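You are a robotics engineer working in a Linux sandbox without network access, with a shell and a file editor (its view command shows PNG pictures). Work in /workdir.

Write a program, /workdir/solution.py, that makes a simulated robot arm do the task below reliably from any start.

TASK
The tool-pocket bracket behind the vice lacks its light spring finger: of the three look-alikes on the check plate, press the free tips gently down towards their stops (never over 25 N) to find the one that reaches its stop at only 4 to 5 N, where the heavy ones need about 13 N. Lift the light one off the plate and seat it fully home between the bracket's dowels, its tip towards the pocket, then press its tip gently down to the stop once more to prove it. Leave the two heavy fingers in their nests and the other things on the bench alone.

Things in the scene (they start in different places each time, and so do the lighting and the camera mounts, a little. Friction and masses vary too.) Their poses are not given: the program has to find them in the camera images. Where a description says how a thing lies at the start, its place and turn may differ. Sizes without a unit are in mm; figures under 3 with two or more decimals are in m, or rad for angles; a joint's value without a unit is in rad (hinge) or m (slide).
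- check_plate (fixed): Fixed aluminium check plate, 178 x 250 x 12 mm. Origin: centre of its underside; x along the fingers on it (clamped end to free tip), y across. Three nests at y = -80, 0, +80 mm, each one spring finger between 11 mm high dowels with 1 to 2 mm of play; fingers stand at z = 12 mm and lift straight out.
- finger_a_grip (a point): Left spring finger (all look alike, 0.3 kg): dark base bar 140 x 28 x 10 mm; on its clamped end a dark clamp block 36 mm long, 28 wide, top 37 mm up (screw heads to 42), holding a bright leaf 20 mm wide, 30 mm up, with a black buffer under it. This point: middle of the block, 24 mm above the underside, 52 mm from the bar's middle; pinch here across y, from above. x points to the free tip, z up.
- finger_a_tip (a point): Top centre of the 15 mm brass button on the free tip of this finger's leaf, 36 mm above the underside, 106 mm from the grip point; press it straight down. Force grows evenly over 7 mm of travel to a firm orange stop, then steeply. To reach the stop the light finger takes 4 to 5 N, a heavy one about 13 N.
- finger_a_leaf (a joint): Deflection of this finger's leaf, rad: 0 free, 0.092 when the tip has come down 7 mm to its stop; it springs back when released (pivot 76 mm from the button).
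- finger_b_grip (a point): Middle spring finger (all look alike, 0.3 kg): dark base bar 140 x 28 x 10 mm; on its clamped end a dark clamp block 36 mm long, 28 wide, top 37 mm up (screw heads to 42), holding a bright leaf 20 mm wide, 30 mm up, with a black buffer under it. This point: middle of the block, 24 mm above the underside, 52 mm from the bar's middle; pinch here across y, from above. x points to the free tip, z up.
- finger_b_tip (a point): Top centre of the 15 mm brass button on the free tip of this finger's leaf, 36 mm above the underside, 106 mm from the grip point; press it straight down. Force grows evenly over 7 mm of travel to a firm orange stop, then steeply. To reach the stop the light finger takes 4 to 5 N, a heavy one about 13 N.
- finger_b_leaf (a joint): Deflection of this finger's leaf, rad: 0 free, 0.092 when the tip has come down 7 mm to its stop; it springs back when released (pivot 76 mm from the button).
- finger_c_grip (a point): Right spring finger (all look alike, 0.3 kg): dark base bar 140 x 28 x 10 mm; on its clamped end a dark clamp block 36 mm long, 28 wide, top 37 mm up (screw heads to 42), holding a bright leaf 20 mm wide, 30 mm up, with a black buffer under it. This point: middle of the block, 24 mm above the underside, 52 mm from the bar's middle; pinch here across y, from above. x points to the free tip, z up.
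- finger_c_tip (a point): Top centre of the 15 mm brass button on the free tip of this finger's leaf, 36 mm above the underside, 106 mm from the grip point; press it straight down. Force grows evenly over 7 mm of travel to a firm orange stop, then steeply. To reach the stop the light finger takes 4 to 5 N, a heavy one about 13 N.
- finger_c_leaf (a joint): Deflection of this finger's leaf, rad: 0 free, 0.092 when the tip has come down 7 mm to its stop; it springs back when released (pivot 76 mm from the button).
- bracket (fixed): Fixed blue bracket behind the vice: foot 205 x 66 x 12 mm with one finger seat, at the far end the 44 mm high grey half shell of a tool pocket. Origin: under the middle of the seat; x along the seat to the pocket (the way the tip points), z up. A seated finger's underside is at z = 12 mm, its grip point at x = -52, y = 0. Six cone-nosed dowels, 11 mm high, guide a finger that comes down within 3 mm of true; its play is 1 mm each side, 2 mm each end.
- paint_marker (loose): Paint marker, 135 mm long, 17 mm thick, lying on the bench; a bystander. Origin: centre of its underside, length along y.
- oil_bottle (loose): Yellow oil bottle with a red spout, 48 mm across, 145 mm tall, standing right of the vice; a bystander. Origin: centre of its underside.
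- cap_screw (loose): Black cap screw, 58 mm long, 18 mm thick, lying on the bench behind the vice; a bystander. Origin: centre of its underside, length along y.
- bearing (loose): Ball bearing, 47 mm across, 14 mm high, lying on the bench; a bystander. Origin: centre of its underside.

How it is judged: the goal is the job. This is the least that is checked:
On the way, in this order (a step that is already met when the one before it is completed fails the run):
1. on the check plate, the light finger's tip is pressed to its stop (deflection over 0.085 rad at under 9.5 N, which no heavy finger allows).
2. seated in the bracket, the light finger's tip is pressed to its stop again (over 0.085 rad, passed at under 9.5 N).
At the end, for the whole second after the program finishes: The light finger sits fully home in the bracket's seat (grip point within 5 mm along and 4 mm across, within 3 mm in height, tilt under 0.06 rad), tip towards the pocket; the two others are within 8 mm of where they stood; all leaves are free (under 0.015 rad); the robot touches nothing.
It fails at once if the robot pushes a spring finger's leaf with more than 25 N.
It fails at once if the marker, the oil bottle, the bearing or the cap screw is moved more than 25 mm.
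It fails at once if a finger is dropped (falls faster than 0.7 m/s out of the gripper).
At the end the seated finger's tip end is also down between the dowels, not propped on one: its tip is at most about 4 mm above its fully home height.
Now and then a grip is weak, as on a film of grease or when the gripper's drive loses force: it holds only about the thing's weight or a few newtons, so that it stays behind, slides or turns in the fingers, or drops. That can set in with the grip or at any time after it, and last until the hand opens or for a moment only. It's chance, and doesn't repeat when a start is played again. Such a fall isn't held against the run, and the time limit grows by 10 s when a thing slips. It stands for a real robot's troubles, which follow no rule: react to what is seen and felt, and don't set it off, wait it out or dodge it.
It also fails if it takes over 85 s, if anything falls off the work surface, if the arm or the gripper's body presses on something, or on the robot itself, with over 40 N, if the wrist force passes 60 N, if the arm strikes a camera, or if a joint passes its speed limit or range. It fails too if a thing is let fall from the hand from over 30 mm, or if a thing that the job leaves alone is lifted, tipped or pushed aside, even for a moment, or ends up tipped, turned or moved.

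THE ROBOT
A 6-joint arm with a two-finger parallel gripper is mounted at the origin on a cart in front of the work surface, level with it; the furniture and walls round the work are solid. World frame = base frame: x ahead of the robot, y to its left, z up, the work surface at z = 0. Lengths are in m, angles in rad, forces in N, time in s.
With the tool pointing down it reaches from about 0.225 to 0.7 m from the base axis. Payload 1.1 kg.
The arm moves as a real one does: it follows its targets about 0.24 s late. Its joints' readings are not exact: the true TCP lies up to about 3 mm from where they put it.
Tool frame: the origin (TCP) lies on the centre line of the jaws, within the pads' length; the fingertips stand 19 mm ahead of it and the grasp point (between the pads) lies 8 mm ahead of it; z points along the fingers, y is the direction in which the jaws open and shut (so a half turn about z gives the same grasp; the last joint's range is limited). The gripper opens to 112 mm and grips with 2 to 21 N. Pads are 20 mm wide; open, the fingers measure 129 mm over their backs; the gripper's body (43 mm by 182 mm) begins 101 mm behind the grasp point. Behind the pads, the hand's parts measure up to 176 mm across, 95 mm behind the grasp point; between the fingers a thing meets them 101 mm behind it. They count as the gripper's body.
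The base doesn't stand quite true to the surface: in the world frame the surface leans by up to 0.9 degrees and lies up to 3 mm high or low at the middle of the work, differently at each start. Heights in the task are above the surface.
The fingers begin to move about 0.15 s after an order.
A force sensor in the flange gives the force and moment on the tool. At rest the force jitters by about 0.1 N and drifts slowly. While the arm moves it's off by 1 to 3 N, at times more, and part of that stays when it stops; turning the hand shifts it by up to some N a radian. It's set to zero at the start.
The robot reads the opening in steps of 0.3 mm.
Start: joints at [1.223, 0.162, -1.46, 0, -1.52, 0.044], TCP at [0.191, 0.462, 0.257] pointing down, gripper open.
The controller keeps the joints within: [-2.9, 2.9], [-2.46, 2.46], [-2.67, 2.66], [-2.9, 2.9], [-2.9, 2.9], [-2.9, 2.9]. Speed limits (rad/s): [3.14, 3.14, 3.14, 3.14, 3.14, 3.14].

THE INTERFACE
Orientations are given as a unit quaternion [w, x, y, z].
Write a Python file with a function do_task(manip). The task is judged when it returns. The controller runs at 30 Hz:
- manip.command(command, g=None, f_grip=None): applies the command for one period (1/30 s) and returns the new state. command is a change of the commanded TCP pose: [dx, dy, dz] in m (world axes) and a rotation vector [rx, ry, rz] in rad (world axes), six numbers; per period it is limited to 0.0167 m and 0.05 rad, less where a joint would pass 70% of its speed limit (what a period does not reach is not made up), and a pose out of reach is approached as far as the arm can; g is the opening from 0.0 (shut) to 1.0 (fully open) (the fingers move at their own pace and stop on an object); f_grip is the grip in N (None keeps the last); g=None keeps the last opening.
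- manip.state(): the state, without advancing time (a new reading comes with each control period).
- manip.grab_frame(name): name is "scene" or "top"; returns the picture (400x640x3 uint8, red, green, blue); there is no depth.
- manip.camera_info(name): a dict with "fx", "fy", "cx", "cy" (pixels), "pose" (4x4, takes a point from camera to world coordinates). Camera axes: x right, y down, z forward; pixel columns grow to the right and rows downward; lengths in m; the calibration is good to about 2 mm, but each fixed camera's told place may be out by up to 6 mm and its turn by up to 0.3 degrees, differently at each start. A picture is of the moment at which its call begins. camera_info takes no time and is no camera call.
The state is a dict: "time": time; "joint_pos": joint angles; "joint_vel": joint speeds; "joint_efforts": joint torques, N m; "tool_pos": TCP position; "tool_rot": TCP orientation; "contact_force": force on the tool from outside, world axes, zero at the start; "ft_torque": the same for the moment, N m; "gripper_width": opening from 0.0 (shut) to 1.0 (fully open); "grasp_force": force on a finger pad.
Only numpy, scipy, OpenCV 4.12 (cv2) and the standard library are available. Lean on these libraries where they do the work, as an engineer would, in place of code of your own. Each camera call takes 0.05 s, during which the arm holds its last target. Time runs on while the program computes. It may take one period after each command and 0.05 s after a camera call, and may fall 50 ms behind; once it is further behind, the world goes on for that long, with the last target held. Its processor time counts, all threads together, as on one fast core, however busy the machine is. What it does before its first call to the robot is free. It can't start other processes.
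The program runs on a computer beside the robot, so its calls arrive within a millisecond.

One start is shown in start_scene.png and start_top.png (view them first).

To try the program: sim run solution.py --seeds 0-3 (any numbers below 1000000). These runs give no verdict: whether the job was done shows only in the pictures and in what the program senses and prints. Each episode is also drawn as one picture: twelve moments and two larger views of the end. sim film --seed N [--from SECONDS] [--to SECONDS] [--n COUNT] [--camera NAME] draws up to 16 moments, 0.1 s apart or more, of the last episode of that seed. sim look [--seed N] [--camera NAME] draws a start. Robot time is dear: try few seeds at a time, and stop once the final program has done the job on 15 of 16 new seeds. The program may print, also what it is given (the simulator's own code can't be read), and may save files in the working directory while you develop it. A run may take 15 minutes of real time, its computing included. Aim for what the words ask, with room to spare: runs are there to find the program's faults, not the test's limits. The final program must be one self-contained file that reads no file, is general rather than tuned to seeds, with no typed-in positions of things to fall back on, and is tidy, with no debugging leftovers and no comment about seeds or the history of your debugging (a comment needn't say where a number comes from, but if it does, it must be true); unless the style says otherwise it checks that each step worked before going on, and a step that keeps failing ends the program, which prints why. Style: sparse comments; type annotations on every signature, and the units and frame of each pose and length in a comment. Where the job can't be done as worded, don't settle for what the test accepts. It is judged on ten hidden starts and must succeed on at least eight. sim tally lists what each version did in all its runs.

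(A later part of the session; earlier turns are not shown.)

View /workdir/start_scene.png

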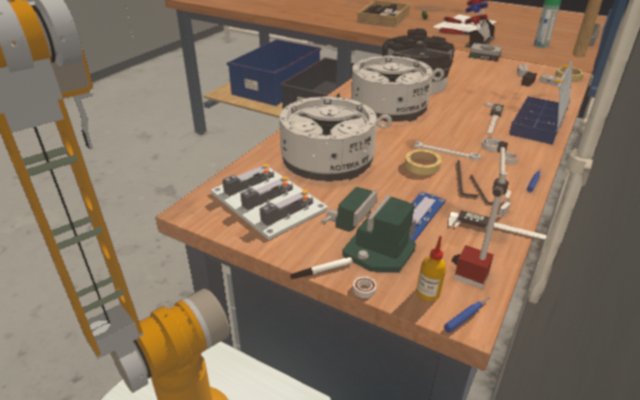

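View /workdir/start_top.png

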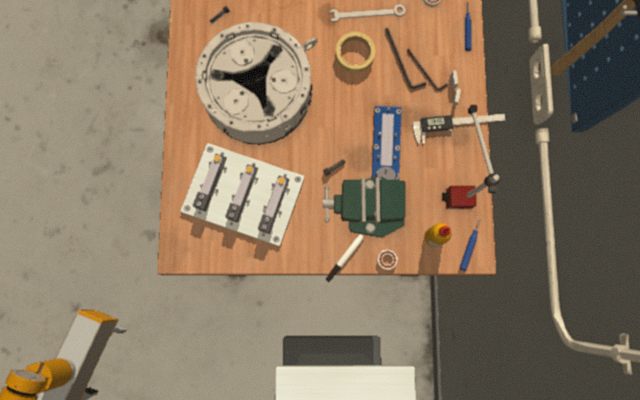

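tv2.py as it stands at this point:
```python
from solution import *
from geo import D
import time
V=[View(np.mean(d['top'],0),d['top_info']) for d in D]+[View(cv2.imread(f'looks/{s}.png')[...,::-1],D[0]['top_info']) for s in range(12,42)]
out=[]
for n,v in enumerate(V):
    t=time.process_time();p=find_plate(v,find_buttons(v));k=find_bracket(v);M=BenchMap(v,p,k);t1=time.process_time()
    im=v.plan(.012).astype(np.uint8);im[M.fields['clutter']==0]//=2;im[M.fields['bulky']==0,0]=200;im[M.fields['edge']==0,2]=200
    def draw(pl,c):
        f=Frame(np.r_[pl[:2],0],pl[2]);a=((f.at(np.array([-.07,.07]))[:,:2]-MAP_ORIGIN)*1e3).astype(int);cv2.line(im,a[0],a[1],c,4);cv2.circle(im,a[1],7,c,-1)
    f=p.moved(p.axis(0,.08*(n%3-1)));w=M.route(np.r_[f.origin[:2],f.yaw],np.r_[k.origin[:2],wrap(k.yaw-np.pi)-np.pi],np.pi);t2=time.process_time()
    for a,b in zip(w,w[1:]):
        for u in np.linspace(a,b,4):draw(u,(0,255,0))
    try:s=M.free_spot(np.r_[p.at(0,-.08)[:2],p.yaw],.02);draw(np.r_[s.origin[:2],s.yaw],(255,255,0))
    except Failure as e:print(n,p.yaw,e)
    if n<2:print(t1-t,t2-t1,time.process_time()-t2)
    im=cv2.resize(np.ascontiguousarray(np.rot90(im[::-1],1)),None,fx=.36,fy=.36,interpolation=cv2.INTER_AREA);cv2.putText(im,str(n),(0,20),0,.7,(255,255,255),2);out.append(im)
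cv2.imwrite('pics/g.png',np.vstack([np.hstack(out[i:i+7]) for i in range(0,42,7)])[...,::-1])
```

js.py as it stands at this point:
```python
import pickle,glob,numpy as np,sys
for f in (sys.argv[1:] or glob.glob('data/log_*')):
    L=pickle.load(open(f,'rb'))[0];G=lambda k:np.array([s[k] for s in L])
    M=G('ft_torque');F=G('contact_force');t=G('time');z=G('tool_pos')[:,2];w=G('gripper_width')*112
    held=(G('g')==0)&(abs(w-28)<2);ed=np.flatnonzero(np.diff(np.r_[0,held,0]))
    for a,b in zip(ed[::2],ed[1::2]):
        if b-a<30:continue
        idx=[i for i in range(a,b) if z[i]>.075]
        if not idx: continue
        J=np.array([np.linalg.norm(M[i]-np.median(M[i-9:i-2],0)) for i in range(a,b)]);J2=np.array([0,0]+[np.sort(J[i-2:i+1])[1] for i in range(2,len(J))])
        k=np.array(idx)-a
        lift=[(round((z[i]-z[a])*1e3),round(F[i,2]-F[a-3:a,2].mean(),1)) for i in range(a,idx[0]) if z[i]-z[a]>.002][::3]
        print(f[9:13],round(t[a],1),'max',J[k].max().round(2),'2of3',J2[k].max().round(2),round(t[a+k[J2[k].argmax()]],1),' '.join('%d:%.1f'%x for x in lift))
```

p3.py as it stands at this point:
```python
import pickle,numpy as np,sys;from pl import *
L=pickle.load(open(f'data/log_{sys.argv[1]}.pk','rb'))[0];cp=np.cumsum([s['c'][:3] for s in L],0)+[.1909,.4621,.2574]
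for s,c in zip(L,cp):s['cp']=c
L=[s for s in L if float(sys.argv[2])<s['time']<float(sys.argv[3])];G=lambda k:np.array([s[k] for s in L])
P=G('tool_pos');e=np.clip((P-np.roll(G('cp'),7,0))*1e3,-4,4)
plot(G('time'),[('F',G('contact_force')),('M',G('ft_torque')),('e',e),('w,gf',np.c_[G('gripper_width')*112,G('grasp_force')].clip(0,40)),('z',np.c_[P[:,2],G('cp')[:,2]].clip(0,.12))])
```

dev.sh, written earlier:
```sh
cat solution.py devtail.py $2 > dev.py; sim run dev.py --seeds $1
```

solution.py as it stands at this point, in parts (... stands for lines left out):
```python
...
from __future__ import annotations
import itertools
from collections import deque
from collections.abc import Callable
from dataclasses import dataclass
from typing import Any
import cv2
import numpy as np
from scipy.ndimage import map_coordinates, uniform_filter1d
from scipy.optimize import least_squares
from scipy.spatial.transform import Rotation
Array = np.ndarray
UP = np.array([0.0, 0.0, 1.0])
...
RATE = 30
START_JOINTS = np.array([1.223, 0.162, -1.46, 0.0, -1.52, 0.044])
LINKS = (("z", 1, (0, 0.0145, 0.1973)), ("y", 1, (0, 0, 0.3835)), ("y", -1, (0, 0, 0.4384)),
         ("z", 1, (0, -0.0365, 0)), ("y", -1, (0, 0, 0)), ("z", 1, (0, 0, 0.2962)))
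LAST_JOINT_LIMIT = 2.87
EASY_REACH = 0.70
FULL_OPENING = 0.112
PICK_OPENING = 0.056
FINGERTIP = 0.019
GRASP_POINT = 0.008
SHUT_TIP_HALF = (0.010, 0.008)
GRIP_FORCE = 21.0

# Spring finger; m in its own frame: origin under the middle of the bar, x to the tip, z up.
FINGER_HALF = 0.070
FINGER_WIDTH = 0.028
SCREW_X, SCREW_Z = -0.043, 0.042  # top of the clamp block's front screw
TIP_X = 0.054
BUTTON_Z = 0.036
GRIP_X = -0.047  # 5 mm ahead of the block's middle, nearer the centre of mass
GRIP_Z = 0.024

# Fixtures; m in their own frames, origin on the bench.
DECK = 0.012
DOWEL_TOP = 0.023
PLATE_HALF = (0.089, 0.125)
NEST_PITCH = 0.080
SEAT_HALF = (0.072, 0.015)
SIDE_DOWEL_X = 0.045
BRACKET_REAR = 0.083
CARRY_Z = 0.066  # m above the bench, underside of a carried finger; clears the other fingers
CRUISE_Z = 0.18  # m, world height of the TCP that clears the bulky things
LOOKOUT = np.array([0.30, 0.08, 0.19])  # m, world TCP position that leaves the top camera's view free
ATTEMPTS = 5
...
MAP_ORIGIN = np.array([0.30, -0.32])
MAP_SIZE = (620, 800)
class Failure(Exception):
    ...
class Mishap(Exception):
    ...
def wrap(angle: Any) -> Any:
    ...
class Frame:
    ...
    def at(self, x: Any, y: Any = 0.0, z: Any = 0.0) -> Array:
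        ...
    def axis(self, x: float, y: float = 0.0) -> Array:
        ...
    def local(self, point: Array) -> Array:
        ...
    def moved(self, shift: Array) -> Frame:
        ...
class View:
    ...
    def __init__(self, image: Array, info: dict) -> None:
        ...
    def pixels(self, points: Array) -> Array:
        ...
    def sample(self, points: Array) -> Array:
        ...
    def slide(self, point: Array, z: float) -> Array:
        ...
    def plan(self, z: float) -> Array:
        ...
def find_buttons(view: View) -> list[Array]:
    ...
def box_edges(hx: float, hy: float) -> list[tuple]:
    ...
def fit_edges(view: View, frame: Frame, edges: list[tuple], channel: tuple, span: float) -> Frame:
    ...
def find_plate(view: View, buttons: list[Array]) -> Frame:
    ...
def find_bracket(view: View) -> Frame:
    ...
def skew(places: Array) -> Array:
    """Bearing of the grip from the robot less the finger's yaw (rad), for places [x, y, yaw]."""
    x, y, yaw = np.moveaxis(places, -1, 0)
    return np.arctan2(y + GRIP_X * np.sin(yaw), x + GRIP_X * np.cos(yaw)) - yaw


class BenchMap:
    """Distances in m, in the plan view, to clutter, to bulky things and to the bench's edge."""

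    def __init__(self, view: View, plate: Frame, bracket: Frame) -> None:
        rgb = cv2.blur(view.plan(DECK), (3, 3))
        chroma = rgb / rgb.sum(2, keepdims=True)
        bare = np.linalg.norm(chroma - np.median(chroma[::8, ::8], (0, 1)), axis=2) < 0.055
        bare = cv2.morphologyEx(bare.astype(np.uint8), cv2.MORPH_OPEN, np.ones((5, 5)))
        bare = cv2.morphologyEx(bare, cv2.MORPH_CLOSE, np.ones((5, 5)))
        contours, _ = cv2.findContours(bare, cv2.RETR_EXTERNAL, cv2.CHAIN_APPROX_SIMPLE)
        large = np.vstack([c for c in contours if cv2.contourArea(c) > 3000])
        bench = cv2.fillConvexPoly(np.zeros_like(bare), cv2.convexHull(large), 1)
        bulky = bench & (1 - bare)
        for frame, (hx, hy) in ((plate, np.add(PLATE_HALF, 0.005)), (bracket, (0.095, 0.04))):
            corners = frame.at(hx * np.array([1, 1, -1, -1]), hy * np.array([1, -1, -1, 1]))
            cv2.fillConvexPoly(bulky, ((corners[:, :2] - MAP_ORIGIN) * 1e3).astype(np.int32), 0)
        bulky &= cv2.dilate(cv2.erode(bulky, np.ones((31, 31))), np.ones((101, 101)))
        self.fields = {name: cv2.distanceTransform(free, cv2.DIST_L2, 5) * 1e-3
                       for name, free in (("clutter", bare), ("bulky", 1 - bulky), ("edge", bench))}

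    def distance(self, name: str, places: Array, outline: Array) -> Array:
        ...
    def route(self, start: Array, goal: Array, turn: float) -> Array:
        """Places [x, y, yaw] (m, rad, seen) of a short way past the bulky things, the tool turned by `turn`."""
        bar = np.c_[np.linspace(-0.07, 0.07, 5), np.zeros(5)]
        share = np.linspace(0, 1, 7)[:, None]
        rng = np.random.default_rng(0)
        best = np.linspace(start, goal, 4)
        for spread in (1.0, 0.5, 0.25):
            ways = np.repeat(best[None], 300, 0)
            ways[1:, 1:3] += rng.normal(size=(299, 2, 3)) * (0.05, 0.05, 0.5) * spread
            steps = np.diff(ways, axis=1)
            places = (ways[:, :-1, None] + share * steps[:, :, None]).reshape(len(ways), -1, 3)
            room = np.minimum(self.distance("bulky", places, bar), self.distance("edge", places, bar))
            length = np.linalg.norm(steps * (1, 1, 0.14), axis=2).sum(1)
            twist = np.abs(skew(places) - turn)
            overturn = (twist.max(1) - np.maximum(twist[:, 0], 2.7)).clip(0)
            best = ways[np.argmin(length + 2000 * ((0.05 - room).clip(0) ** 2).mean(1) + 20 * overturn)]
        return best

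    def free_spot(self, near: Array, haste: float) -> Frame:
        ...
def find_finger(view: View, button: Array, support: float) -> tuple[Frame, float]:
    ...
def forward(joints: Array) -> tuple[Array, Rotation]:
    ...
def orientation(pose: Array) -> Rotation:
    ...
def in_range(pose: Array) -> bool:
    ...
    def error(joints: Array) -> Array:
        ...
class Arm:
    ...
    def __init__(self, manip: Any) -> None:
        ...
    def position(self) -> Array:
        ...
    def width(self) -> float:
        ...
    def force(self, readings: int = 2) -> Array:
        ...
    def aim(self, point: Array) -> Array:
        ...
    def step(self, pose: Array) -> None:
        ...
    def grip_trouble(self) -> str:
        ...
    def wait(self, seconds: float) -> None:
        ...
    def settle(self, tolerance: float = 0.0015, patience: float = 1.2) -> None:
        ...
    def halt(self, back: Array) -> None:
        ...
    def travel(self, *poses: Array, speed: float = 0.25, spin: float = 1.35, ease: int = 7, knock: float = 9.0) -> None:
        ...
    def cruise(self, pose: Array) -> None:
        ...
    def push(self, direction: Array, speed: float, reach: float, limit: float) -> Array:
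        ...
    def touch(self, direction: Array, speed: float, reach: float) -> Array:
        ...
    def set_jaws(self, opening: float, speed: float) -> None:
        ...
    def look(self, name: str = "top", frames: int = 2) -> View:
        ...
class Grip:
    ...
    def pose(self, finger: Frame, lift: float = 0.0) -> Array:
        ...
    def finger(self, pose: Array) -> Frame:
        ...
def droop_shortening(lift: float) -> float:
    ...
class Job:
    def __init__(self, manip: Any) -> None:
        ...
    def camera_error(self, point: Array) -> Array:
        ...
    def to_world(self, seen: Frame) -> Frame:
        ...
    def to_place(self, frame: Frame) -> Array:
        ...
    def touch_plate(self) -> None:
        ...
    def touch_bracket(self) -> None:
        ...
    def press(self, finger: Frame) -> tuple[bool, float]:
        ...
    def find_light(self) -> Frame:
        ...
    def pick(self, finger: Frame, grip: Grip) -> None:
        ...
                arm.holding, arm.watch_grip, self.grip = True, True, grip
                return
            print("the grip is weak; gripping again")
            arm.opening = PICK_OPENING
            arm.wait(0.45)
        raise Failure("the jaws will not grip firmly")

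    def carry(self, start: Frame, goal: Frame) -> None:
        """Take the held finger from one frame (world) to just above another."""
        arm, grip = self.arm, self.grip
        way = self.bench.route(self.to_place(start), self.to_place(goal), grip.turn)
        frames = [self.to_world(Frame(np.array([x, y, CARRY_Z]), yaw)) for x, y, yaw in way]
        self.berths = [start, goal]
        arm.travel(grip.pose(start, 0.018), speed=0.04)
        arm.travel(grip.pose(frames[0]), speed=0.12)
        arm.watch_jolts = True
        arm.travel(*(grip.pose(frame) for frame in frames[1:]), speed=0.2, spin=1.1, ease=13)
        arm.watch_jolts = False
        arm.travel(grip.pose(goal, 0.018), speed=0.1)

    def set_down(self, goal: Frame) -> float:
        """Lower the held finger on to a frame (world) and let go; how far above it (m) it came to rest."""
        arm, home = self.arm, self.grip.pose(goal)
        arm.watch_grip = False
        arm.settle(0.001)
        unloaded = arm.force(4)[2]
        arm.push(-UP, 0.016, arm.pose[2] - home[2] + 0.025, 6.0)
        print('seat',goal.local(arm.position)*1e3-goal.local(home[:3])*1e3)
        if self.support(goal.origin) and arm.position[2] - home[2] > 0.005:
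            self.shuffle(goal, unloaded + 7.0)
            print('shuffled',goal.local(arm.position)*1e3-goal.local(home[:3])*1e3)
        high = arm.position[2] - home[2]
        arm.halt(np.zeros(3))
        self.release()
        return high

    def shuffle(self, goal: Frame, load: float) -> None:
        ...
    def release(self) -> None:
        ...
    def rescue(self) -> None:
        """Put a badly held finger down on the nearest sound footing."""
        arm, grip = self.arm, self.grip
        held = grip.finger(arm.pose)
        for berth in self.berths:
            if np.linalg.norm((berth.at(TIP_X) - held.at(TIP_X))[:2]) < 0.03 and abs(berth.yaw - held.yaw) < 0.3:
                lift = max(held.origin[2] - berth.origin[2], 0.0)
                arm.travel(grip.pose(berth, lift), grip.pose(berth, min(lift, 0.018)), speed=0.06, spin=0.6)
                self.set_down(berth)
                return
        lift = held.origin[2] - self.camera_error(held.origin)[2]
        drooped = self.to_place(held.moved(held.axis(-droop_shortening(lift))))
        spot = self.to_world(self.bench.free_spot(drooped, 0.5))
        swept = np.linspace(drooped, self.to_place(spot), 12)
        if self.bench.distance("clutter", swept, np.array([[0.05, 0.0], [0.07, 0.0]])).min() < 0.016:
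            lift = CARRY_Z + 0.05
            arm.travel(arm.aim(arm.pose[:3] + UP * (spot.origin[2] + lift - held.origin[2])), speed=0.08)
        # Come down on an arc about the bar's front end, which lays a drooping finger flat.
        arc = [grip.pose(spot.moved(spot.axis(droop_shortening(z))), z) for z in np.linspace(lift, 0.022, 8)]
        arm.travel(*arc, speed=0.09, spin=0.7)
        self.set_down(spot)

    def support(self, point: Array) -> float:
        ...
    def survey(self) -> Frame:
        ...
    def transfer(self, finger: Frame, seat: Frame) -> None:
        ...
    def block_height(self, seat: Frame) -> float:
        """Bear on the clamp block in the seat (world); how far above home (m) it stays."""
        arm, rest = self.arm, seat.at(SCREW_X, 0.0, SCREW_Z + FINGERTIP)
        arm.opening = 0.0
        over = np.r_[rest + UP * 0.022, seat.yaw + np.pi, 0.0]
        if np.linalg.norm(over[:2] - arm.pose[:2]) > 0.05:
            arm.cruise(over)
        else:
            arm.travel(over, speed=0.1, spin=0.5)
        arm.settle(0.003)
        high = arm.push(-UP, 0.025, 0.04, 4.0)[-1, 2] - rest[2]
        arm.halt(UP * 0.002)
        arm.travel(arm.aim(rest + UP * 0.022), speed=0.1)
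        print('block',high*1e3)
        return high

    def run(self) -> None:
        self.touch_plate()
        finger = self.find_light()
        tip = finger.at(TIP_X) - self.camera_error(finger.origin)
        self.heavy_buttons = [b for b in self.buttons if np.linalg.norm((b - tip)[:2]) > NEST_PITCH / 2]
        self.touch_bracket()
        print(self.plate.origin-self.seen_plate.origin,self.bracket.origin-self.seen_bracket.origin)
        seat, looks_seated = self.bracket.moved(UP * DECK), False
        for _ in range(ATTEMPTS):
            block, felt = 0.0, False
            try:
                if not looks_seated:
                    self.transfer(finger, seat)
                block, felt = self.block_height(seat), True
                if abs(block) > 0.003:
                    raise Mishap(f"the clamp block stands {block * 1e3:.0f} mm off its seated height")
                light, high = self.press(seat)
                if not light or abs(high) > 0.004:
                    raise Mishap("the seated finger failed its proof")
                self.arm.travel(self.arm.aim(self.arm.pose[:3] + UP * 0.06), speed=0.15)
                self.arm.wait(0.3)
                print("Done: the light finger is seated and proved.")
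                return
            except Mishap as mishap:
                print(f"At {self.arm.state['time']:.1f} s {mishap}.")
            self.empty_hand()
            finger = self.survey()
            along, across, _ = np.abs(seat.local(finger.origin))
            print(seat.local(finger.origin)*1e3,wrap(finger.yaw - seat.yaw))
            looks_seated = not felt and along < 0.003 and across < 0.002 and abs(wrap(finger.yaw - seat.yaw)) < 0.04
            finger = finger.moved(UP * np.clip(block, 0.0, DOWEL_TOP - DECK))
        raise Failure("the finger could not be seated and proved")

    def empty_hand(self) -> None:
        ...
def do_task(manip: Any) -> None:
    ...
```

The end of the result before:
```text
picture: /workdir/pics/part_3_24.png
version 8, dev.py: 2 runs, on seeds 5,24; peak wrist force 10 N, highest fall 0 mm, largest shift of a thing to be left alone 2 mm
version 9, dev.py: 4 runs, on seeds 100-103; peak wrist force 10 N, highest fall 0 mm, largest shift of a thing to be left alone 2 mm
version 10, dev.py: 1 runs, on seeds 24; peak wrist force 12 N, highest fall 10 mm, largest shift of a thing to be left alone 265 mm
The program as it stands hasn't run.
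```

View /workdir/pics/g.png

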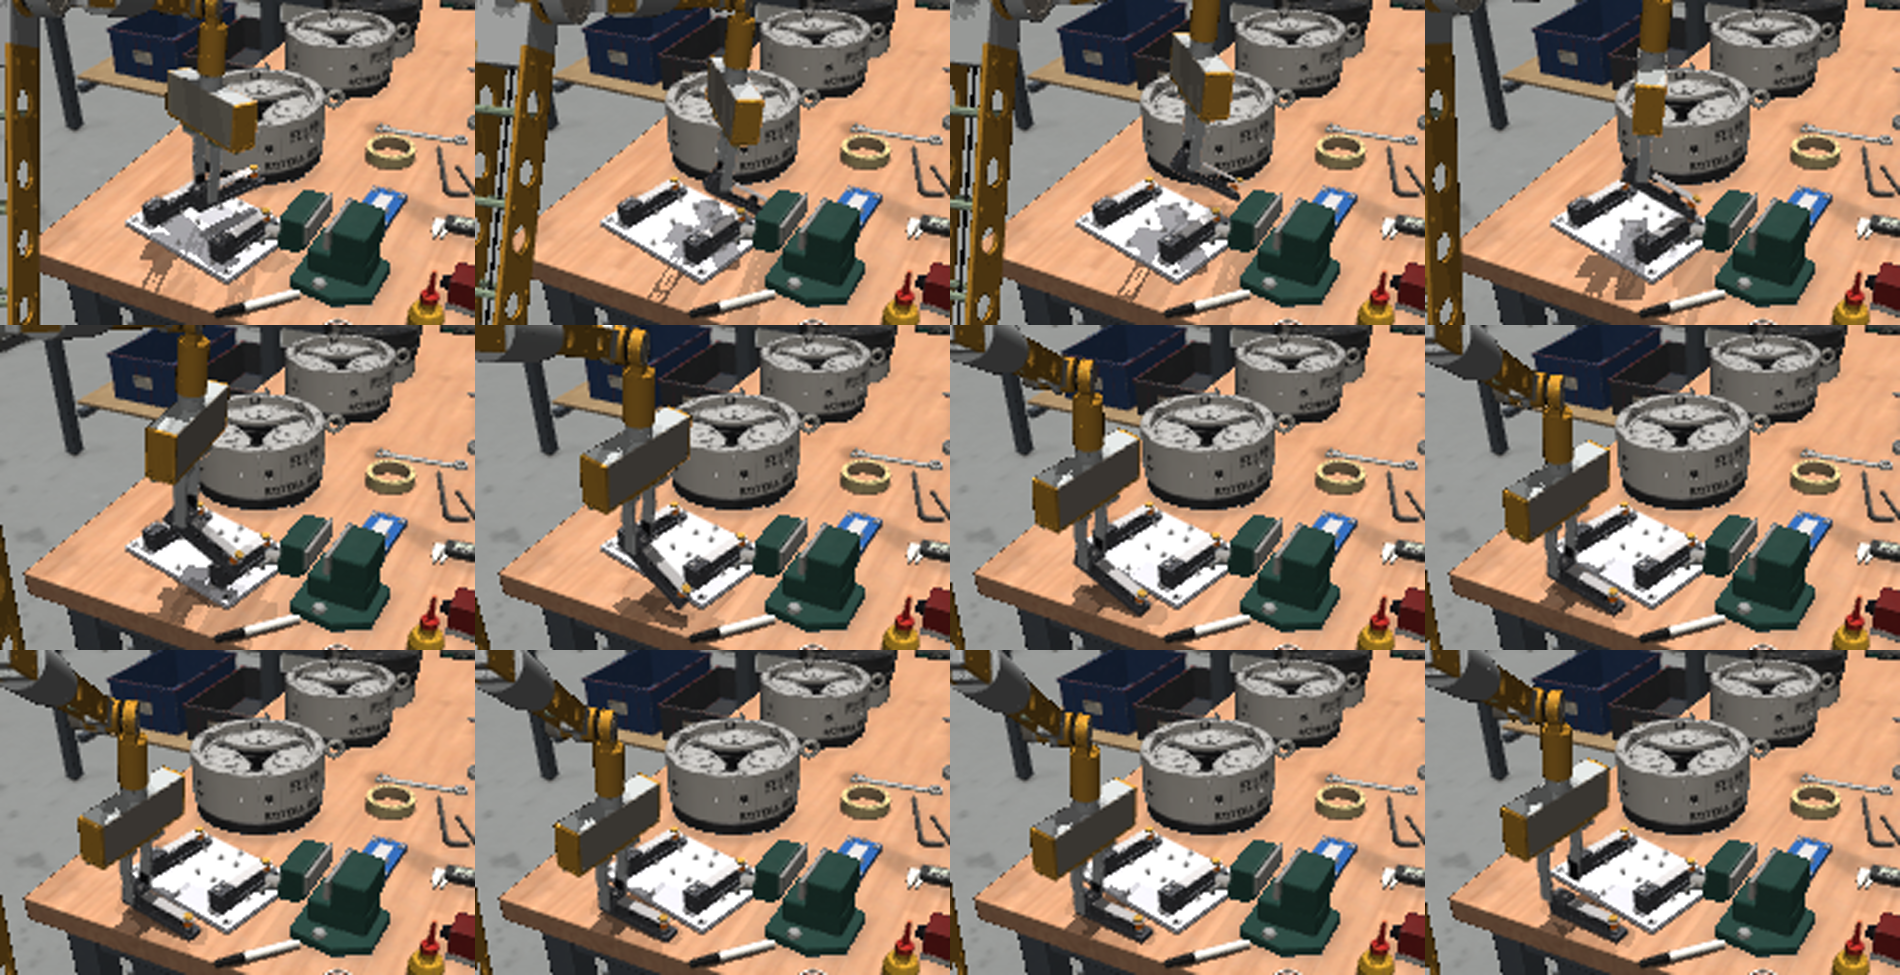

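```bash
cd /workdir; sim tally; python3 -c "
import cv2,pickle,numpy as np,glob
a=cv2.imread('pics/film_30_24.png')[675:,:600];b=cv2.imread('looks/24.png')
cv2.imwrite('pics/g.png',np.hstack([cv2.resize(a,(1200,900))[:,200:1100],cv2.resize(b,(1440,900))[:,300:1200]]))"
```

View /workdir/pics/g.png

```text
version 1, cap.py: 12 runs, on seeds 0-11; peak wrist force 0 N, highest fall 0 mm, largest shift of a thing to be left alone 0 mm
version 2, ex1.py: 1 runs, on seeds 0; peak wrist force 10 N, highest fall 0 mm, largest shift of a thing to be left alone 0 mm
version 3, ex2.py: 1 runs, on seeds 0; peak wrist force 30 N, highest fall 0 mm, largest shift of a thing to be left alone 2 mm
version 4, ex2.py: 1 runs, on seeds 1; peak wrist force 8 N, highest fall 0 mm, largest shift of a thing to be left alone 1 mm
version 5, dev.py: 2 runs, on seeds 2-3; peak wrist force 10 N, highest fall 0 mm, largest shift of a thing to be left alone 435 mm
version 6, dev.py: 4 runs, on seeds 3,9,24,31; peak wrist force 10 N, highest fall 6 mm, largest shift of a thing to be left alone 332 mm
version 7, dev.py: 2 runs, on seeds 2,24; peak wrist force 10 N, highest fall 16 mm, largest shift of a thing to be left alone 436 mm
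version 8, dev.py: 2 runs, on seeds 5,24; peak wrist force 10 N, highest fall 0 mm, largest shift of a thing to be left alone 2 mm
version 9, dev.py: 4 runs, on seeds 100-103; peak wrist force 10 N, highest fall 0 mm, largest shift of a thing to be left alone 2 mm
version 10, dev.py: 1 runs, on seeds 24; peak wrist force 12 N, highest fall 10 mm, largest shift of a thing to be left alone 265 mm
The program as it stands hasn't run.
```

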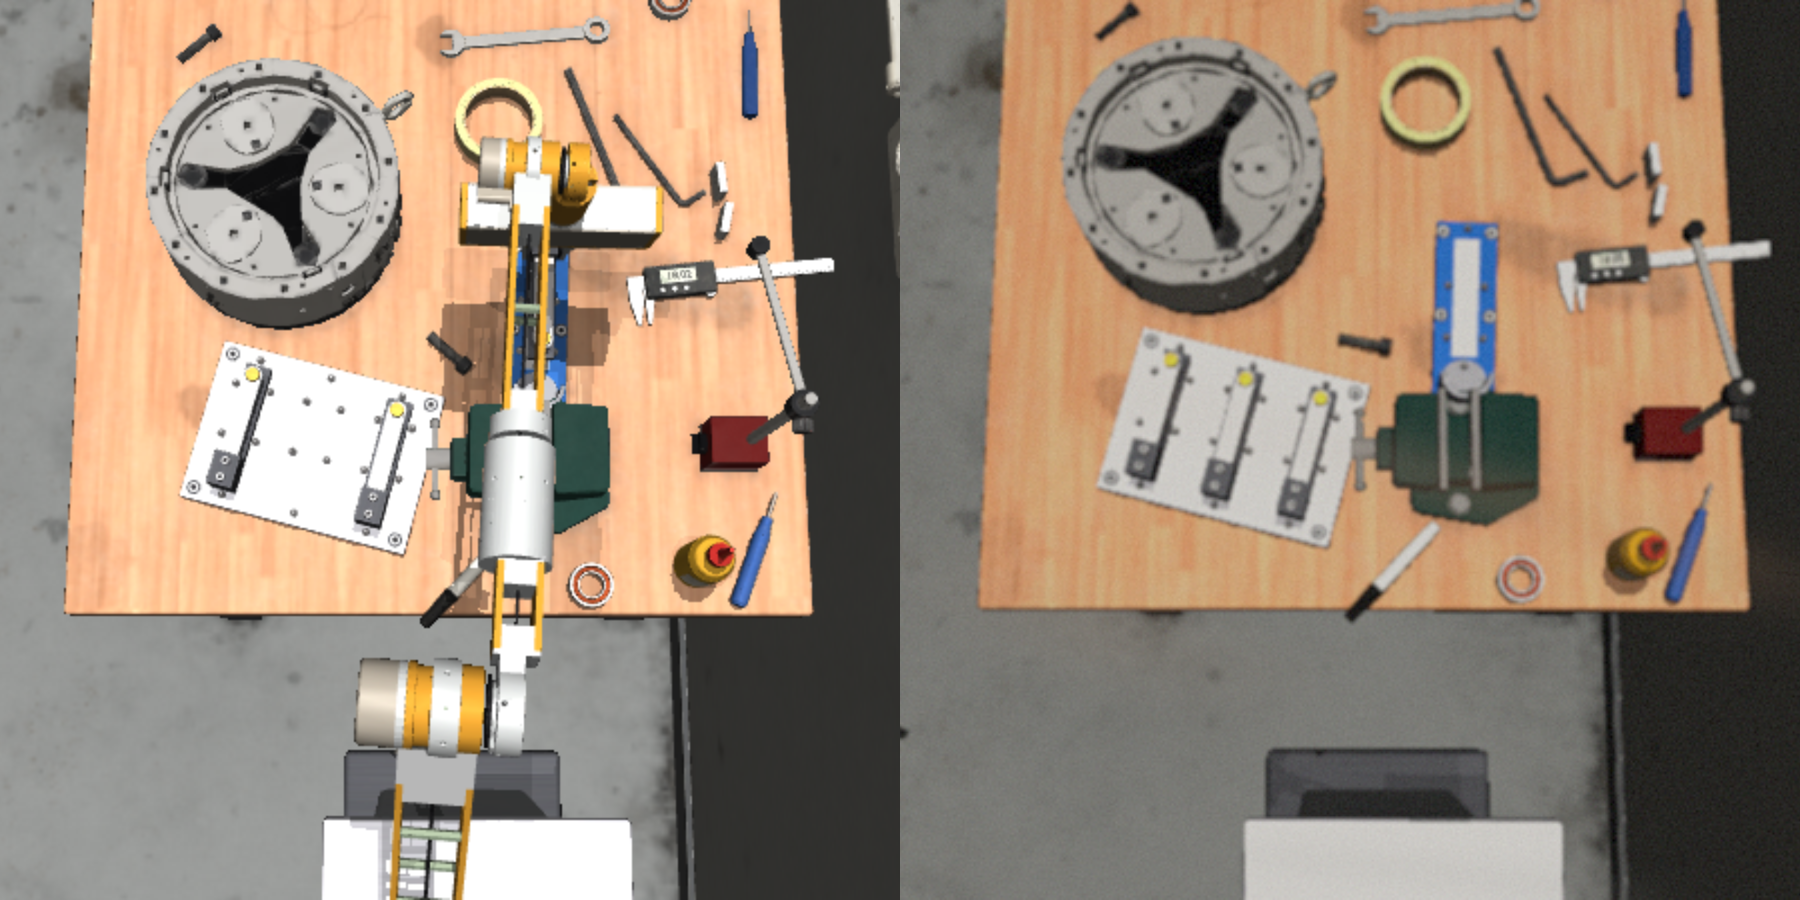

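```bash
cd /workdir; python3 - <<'E'
s=open('solution.py').read()
def rep(a,b):
    global s
    assert s.count(a)==1,a
    s=s.replace(a,b)
rep("SCREW_X, SCREW_Z = -0.043, 0.042  # top of the clamp block's front screw\n","BLOCK_Z = 0.037\n")
rep("seat.at(SCREW_X, 0.0, SCREW_Z + FINGERTIP)","seat.at(GRIP_X + 0.004, 0.0, BLOCK_Z + FINGERTIP)")
rep("if abs(block) > 0.003:","if abs(block) > 0.0035:")
rep('''        bulky = bench & (1 - bare)
''','''        things = bench & (1 - bare)
''')
rep("cv2.fillConvexPoly(bulky, (","cv2.fillConvexPoly(things, (")
rep('''        bulky &= cv2.dilate(cv2.erode(bulky, np.ones((31, 31))), np.ones((101, 101)))
        self.fields = {name: cv2.distanceTransform(free, cv2.DIST_L2, 5) * 1e-3
                       for name, free in (("clutter", bare), ("bulky", 1 - bulky), ("edge", bench))}
''','''        bulky = things & cv2.dilate(cv2.erode(things, np.ones((31, 31))), np.ones((101, 101)))
        small = cv2.morphologyEx(things - bulky, cv2.MORPH_OPEN, np.ones((7, 7)))
        free = {"clutter": bare, "small": 1 - small, "bulky": 1 - bulky, "edge": bench}
        self.fields = {name: cv2.distanceTransform(mask, cv2.DIST_L2, 5) * 1e-3 for name, mask in free.items()}
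''')
rep("to clutter, to bulky things and to the bench's edge","to any clutter, to small and bulky things and to the bench's edge")
rep('''            best = ways[np.argmin(length + 2000 * ((0.05 - room).clip(0) ** 2).mean(1) + 20 * overturn)]
''','''            # Prefer bare ground beneath, most of all under the front end, which drops first in a slip.
            overfly = sum((0.028 - self.distance("small", places, part)).clip(0) for part in (bar, bar[3:]))
            crowding = 2000 * (0.05 - room).clip(0) ** 2 + 0.5 * (room < 0.032) + 12 * overfly
            best = ways[np.argmin(length + crowding.mean(1) + 20 * overturn)]
''')
rep("share = np.linspace(0, 1, 7)[:, None]","share = np.linspace(0, 1, 9)[:, None]")
rep("for spread in (1.0, 0.5, 0.25):","for spread in (1.0, 0.6, 0.3, 0.15):")
rep('''        if self.bench.distance("clutter", swept, np.array([[0.05, 0.0], [0.07, 0.0]])).min() < 0.016:
            lift = CARRY_Z + 0.05
            arm.travel(arm.aim(arm.pose[:3] + UP * (spot.origin[2] + lift - held.origin[2])), speed=0.08)
''','''        if self.bench.distance("clutter", swept, np.array([[0.05, 0.0], [0.07, 0.0]])).min() < 0.016:
            lift = CARRY_Z + 0.06
            way = self.way(held, spot.moved(spot.axis(droop_shortening(lift))), lift)
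            arm.travel(way[0], speed=0.08)
            arm.travel(*way[1:], speed=0.14, spin=0.9)
''')
i=s.index("    def carry(");j=s.index("    def set_down(")
s=s[:i]+'''    def way(self, start: Frame, goal: Frame, z: float) -> list[Array]:
        """Tool poses (world) that take the held finger from above one frame to above another, z m over the bench."""
        places = self.bench.route(self.to_place(start), self.to_place(goal), self.grip.turn)
        return [self.grip.pose(self.to_world(Frame(np.array([x, y, z]), yaw))) for x, y, yaw in places]

    def carry(self, start: Frame, goal: Frame) -> None:
        """Take the held finger from one frame (world) to just above another."""
        arm, grip = self.arm, self.grip
        way = self.way(start, goal, CARRY_Z)
        self.berths = [start, goal]
        arm.travel(grip.pose(start, 0.018), speed=0.04)
        arm.travel(way[0], speed=0.12)
        arm.watch_jolts = True
        arm.travel(*way[1:], speed=0.2, spin=1.1, ease=13)
        arm.watch_jolts = False
        arm.travel(grip.pose(goal, 0.018), speed=0.1)

'''+s[j:]
open('solution.py','w').write(s)
E
python3 tv2.py;  bash dev.sh 100-103
```

View /workdir/pics/g.png

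```text
0.45654031900000014 0.18318431400000001 0.03529134399999956
0.4371007279999999 0.17947058000000027 0.039596935999999694
seed 100: stopped at 105.01 s: out of time (105.01 s, 0.38 s of it while the program computed)
  peaks (forces smoothed over 0.04 s; joint_speed as a share of its limit): {'wrist_N': 10.18, 'joint_speed': 0.38}
  printed:
    log 4bfb
    tip: 9.9 N at 7 mm, pressed 4.8 mm to 8.5 N 0.7923994497320089
    tip: 12.8 N at 7 mm, pressed 4.5 mm to 7.7 N 0.5265440258019475
    tip: 4.6 N at 7 mm, pressed 8.6 mm to 7.9 N -1.538459369420291
    [ 0.0053  0.0108 -0.0009] [ 0.004   0.0079 -0.002 ]
    seat [-0.6351 -0.9491  0.3737]
    block -0.33441073668083465
    At 48.3 s the hand met something in its way.
    survey Frame(origin=array([ 0.6849, -0.0994,  0.012 ]), yaw=np.float64(3.1084073464100737)) 0.3066857
    [-1.1671 -0.0222  0.    ] 0.015039829729040832
    seat [-2.3265 -0.5701  0.4007]
    block -0.7637800310200255
    At 67.3 s the hand met something in its way.
    survey Frame(origin=array([ 0.6857, -0.0995,  0.012 ]), yaw=np.float64(3.088407346410074)) 0.30799246
    [-2.047   0.0256  0.    ] -0.004960170270958741
    seat [-1.2845  0.0883  0.6105]
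    block -0.7817517765197624
    At 86.3 s the hand met something in its way.
    survey Frame(origin=array([ 0.6857, -0.1004,  0.012 ]), yaw=np.float64(3.088407346410074)) 0.3123768
    [-2.0796  0.9142  0.    ] -0.004960170270958741
    seat [-1.3173  0.2316  0.5757]
    block -0.7640622277594739
    touch_plate@0.0 press@9.1 press@12.7 press@15.9 touch_bracket@19.0 pick@28.2 carry@34.2 set_down@39.6 release@41.7 block_height@42.8 press@45.4 survey@48.3 pick@50.3 carry@55.7 set_down@58.5 release@60.7 block_height@61.8 press@64.4 survey@67.3 pick@69.3 carry@74.7 set_down@77.5 release@79.6 block_height@80.8 press@83.4 survey@86.3 pick@88.3 carry@93.7 set_down@96.5 release@98.7 block_height@99.8 press@102.4
seed 101: stopped at 85.00 s: out of time (85.0 s, 0.38 s of it while the program computed)
  peaks (forces smoothed over 0.04 s; joint_speed as a share of its limit): {'wrist_N': 9.56, 'joint_speed': 0.34}
  printed:
    log 839d
    tip: 4.4 N at 7 mm, pressed 8.8 mm to 8.3 N -3.0567473798684106
    [ 0.0021  0.0035 -0.0047] [-0.0016 -0.0013  0.0001]
    seat [-1.019   0.5976  3.0219]
    block 1.1459376926376135
    At 43.1 s the hand met something in its way.
    survey Frame(origin=array([ 0.6972, -0.1183,  0.012 ]), yaw=np.float64(-3.001592653589796)) 0.5116168
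    [-0.0275  1.2897  0.    ] 0.0005880377260774061
    seat [-0.5108  0.3455  1.506 ]
    block 1.1461026008223603
    At 62.1 s the hand met something in its way.
    survey Frame(origin=array([ 0.697 , -0.1178,  0.012 ]), yaw=np.float64(-3.001592653589796)) 0.5068254
    [0.0571 0.857  0.    ] 0.0005880377260774061
    seat [-0.48    0.3351  1.5022]
    block 1.1506151834254352
    At 81.2 s the hand met something in its way.
    survey Frame(origin=array([ 0.6969, -0.1177,  0.012 ]), yaw=np.float64(-3.001592653589796)) 0.5060288
    [0.1797 0.7322 0.    ] 0.0005880377260774061
    touch_plate@0.0 press@9.7 touch_bracket@13.2 pick@22.5 carry@28.7 set_down@34.2 release@36.2 block_height@37.3 press@39.9 survey@43.1 pick@45.2 carry@50.6 set_down@53.2 release@55.3 block_height@56.4 press@59.0 survey@62.1 pick@64.2 carry@69.7 set_down@72.3 release@74.4 block_height@75.5 press@78.0 survey@81.2 pick@83.3
seed 102: ran (49.53 s, 0.14 s of it while the program computed)
  peaks (forces smoothed over 0.04 s; joint_speed as a share of its limit): {'wrist_N': 9.23, 'joint_speed': 0.4}
  printed:
    log 7261
    tip: 13.8 N at 7 mm, pressed 4.3 mm to 8.0 N -0.17210555581644368
    tip: 14.8 N at 7 mm, pressed 4.4 mm to 8.2 N 0.36007332734149616
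    tip: 5.6 N at 7 mm, pressed 7.3 mm to 8.4 N 0.770203267608749
    [-0.0041 -0.0023 -0.0007] [-0.0061 -0.0051 -0.0039]
    seat [-1.0454  0.4715  3.2235]
    block 0.4613210761009595
    tip: 5.2 N at 7 mm, pressed 8.0 mm to 7.9 N -2.7264877807557544
    Done: the light finger is seated and proved.
    touch_plate@0.0 press@9.4 press@12.7 press@15.7 touch_bracket@19.0 pick@27.2 carry@33.3 set_down@38.4 release@40.4 block_height@41.5 press@44.0
seed 103: ran (61.38 s, 0.16 s of it while the program computed)
  peaks (forces smoothed over 0.04 s; joint_speed as a share of its limit): {'wrist_N': 9.3, 'joint_speed': 0.38}
  printed:
    log 2780
    tip: 11.7 N at 7 mm, pressed 4.7 mm to 7.6 N -1.0890257359476598
    tip: 14.6 N at 7 mm, pressed 4.4 mm to 7.9 N -0.839223239252592
    the hand met something in its way
    tip: 11.0 N at 7 mm, pressed 4.4 mm to 7.9 N -0.9396980774389703
    tip: 13.2 N at 7 mm, pressed 4.3 mm to 7.9 N -0.9442031954054215
    tip: 5.2 N at 7 mm, pressed 7.5 mm to 8.0 N -1.0509355775053915
    [ 0.002  -0.0084 -0.003 ] [ 0.0008 -0.0123 -0.0026]
    seat [-1.0507  0.364   1.6528]
    block 0.5480019646895151
    tip: 5.9 N at 7 mm, pressed 7.2 mm to 7.9 N -0.3360879921506271
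    Done: the light finger is seated and proved.
    touch_plate@0.0 press@10.2 press@13.6 press@16.6 press@19.4 press@22.9 press@25.9 touch_bracket@29.1 pick@37.5 carry@44.0 set_down@49.7 release@52.1 block_height@53.2 press@55.7
seed 100 drawn, picture: /workdir/pics/film_34_100.png
seed 101 drawn, picture: /workdir/pics/film_34_101.png
seed 102 drawn, picture: /workdir/pics/film_34_102.png
seed 103 drawn, picture: /workdir/pics/film_34_103.png
4 run
```

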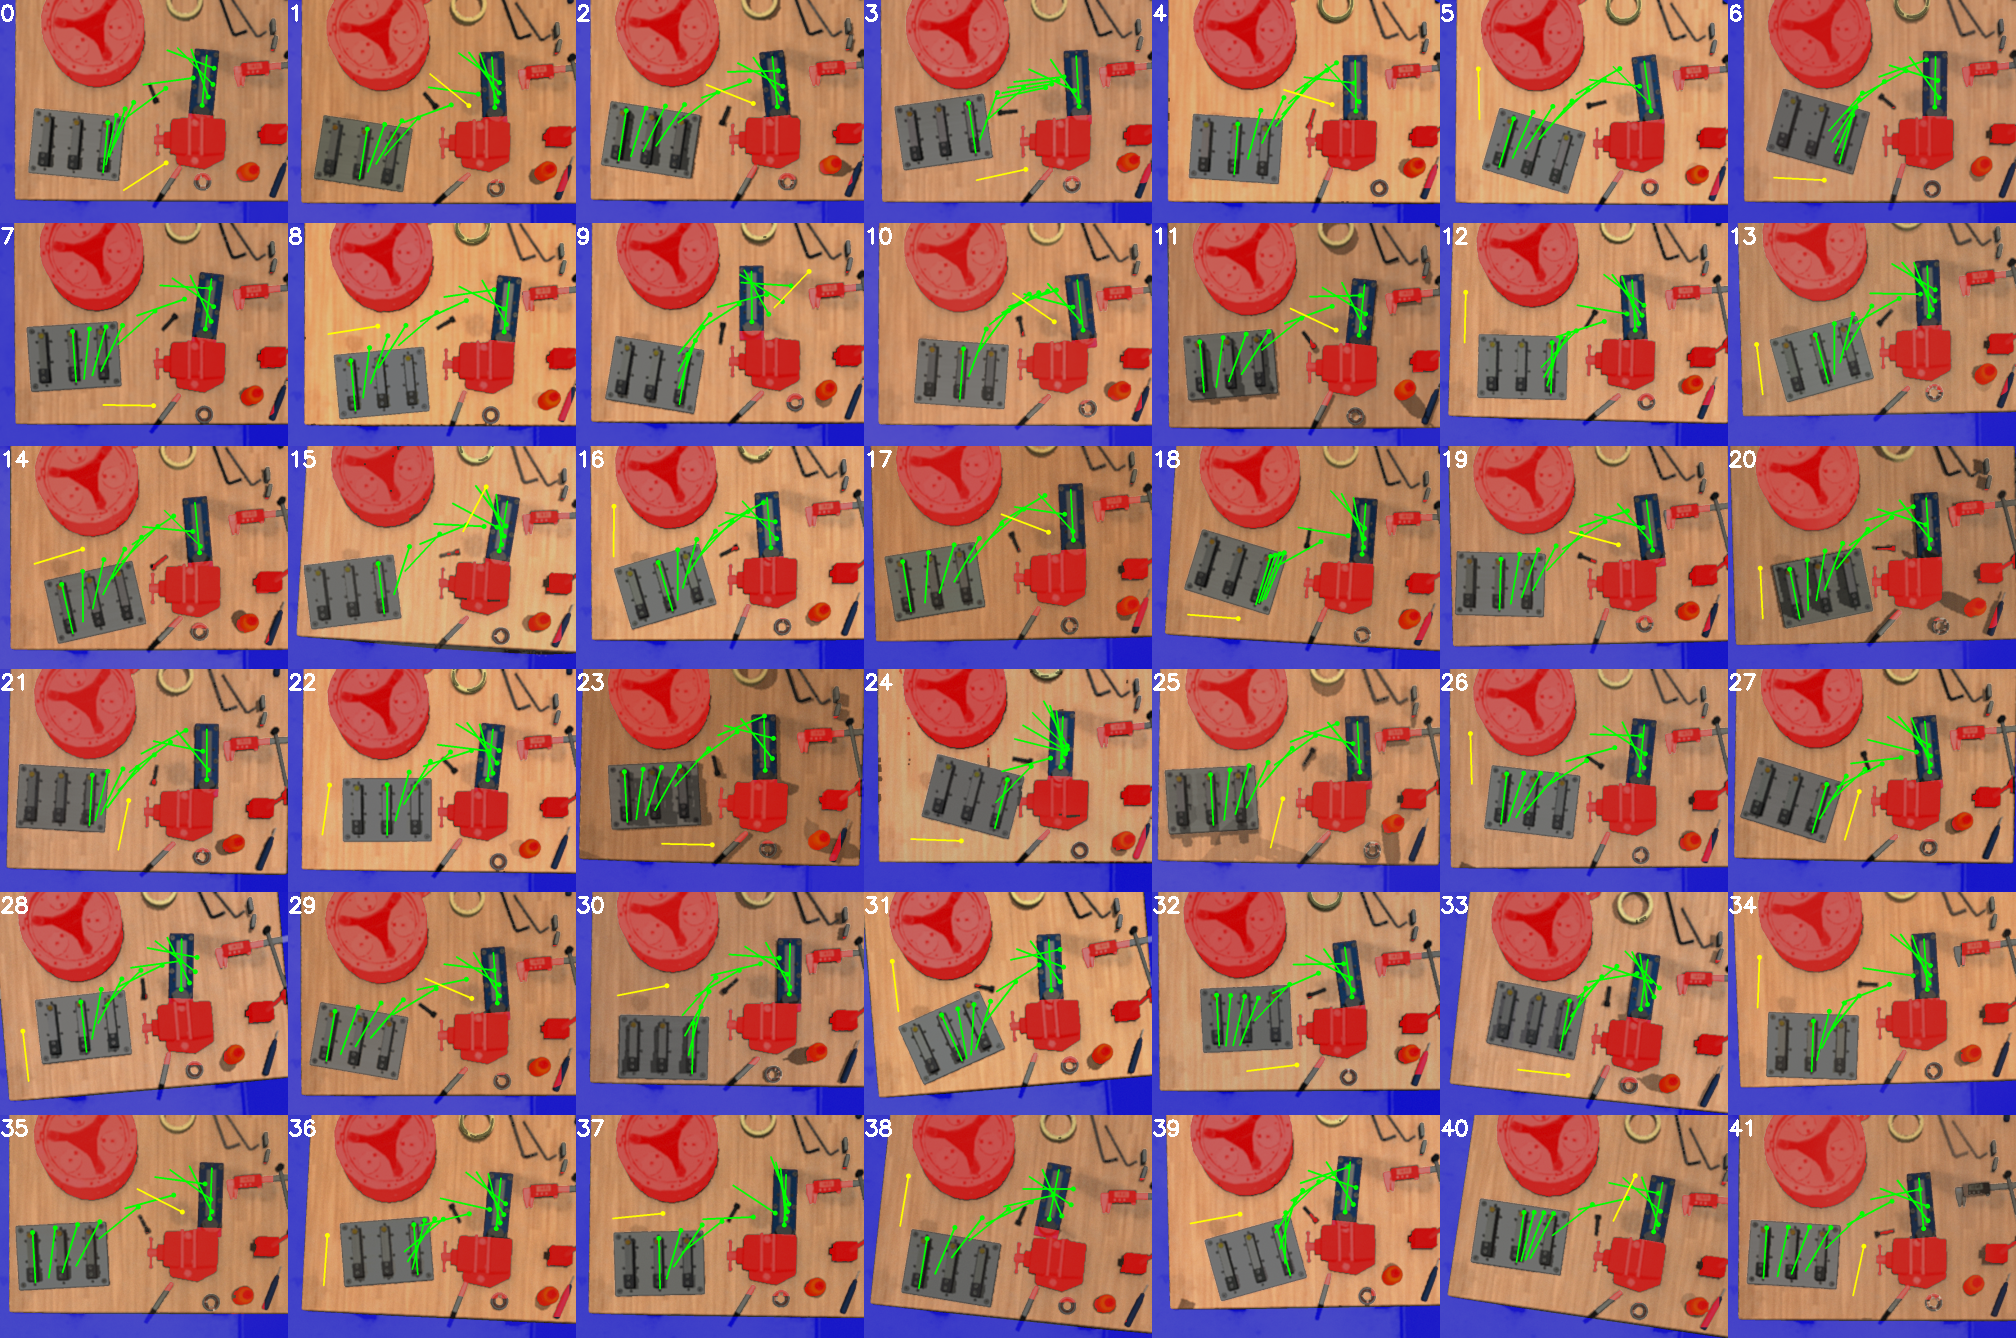

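```bash
cd /workdir; python3 js.py data/log_4bfb.pk data/log_839d.pk data/log_7261.pk data/log_2780.pk; python3 p3.py 4bfb 32 99
```

View /workdir/pics/p.png

```text
7261 33.0 max 0.11 2of3 0.05 35.3 3:-3.2 7:-4.6 10:-4.8 14:-4.4 17:-4.4 22:-5.1 30:-4.5
2780 43.7 max 0.12 2of3 0.09 47.2 3:-5.0 8:-4.0 11:-4.6 13:-5.4 18:-5.1 24:-5.9 33:-4.9
Traceback (most recent call last):
  File "/workdir/p3.py", line 6, in <module>
    plot(G('time'),[('F',G('contact_force')),('M',G('ft_torque')),('e',e),('w,gf',np.c_[G('gripper_width')*112,G('grasp_force')].clip(0,40)),('z',np.c_[P[:,2],G('cp')[:,2]].clip(0,.12))])
                                                                                                                                                        ~^^^^^
IndexError: too many indices for array: array is 1-dimensional, but 2 were indexed
```

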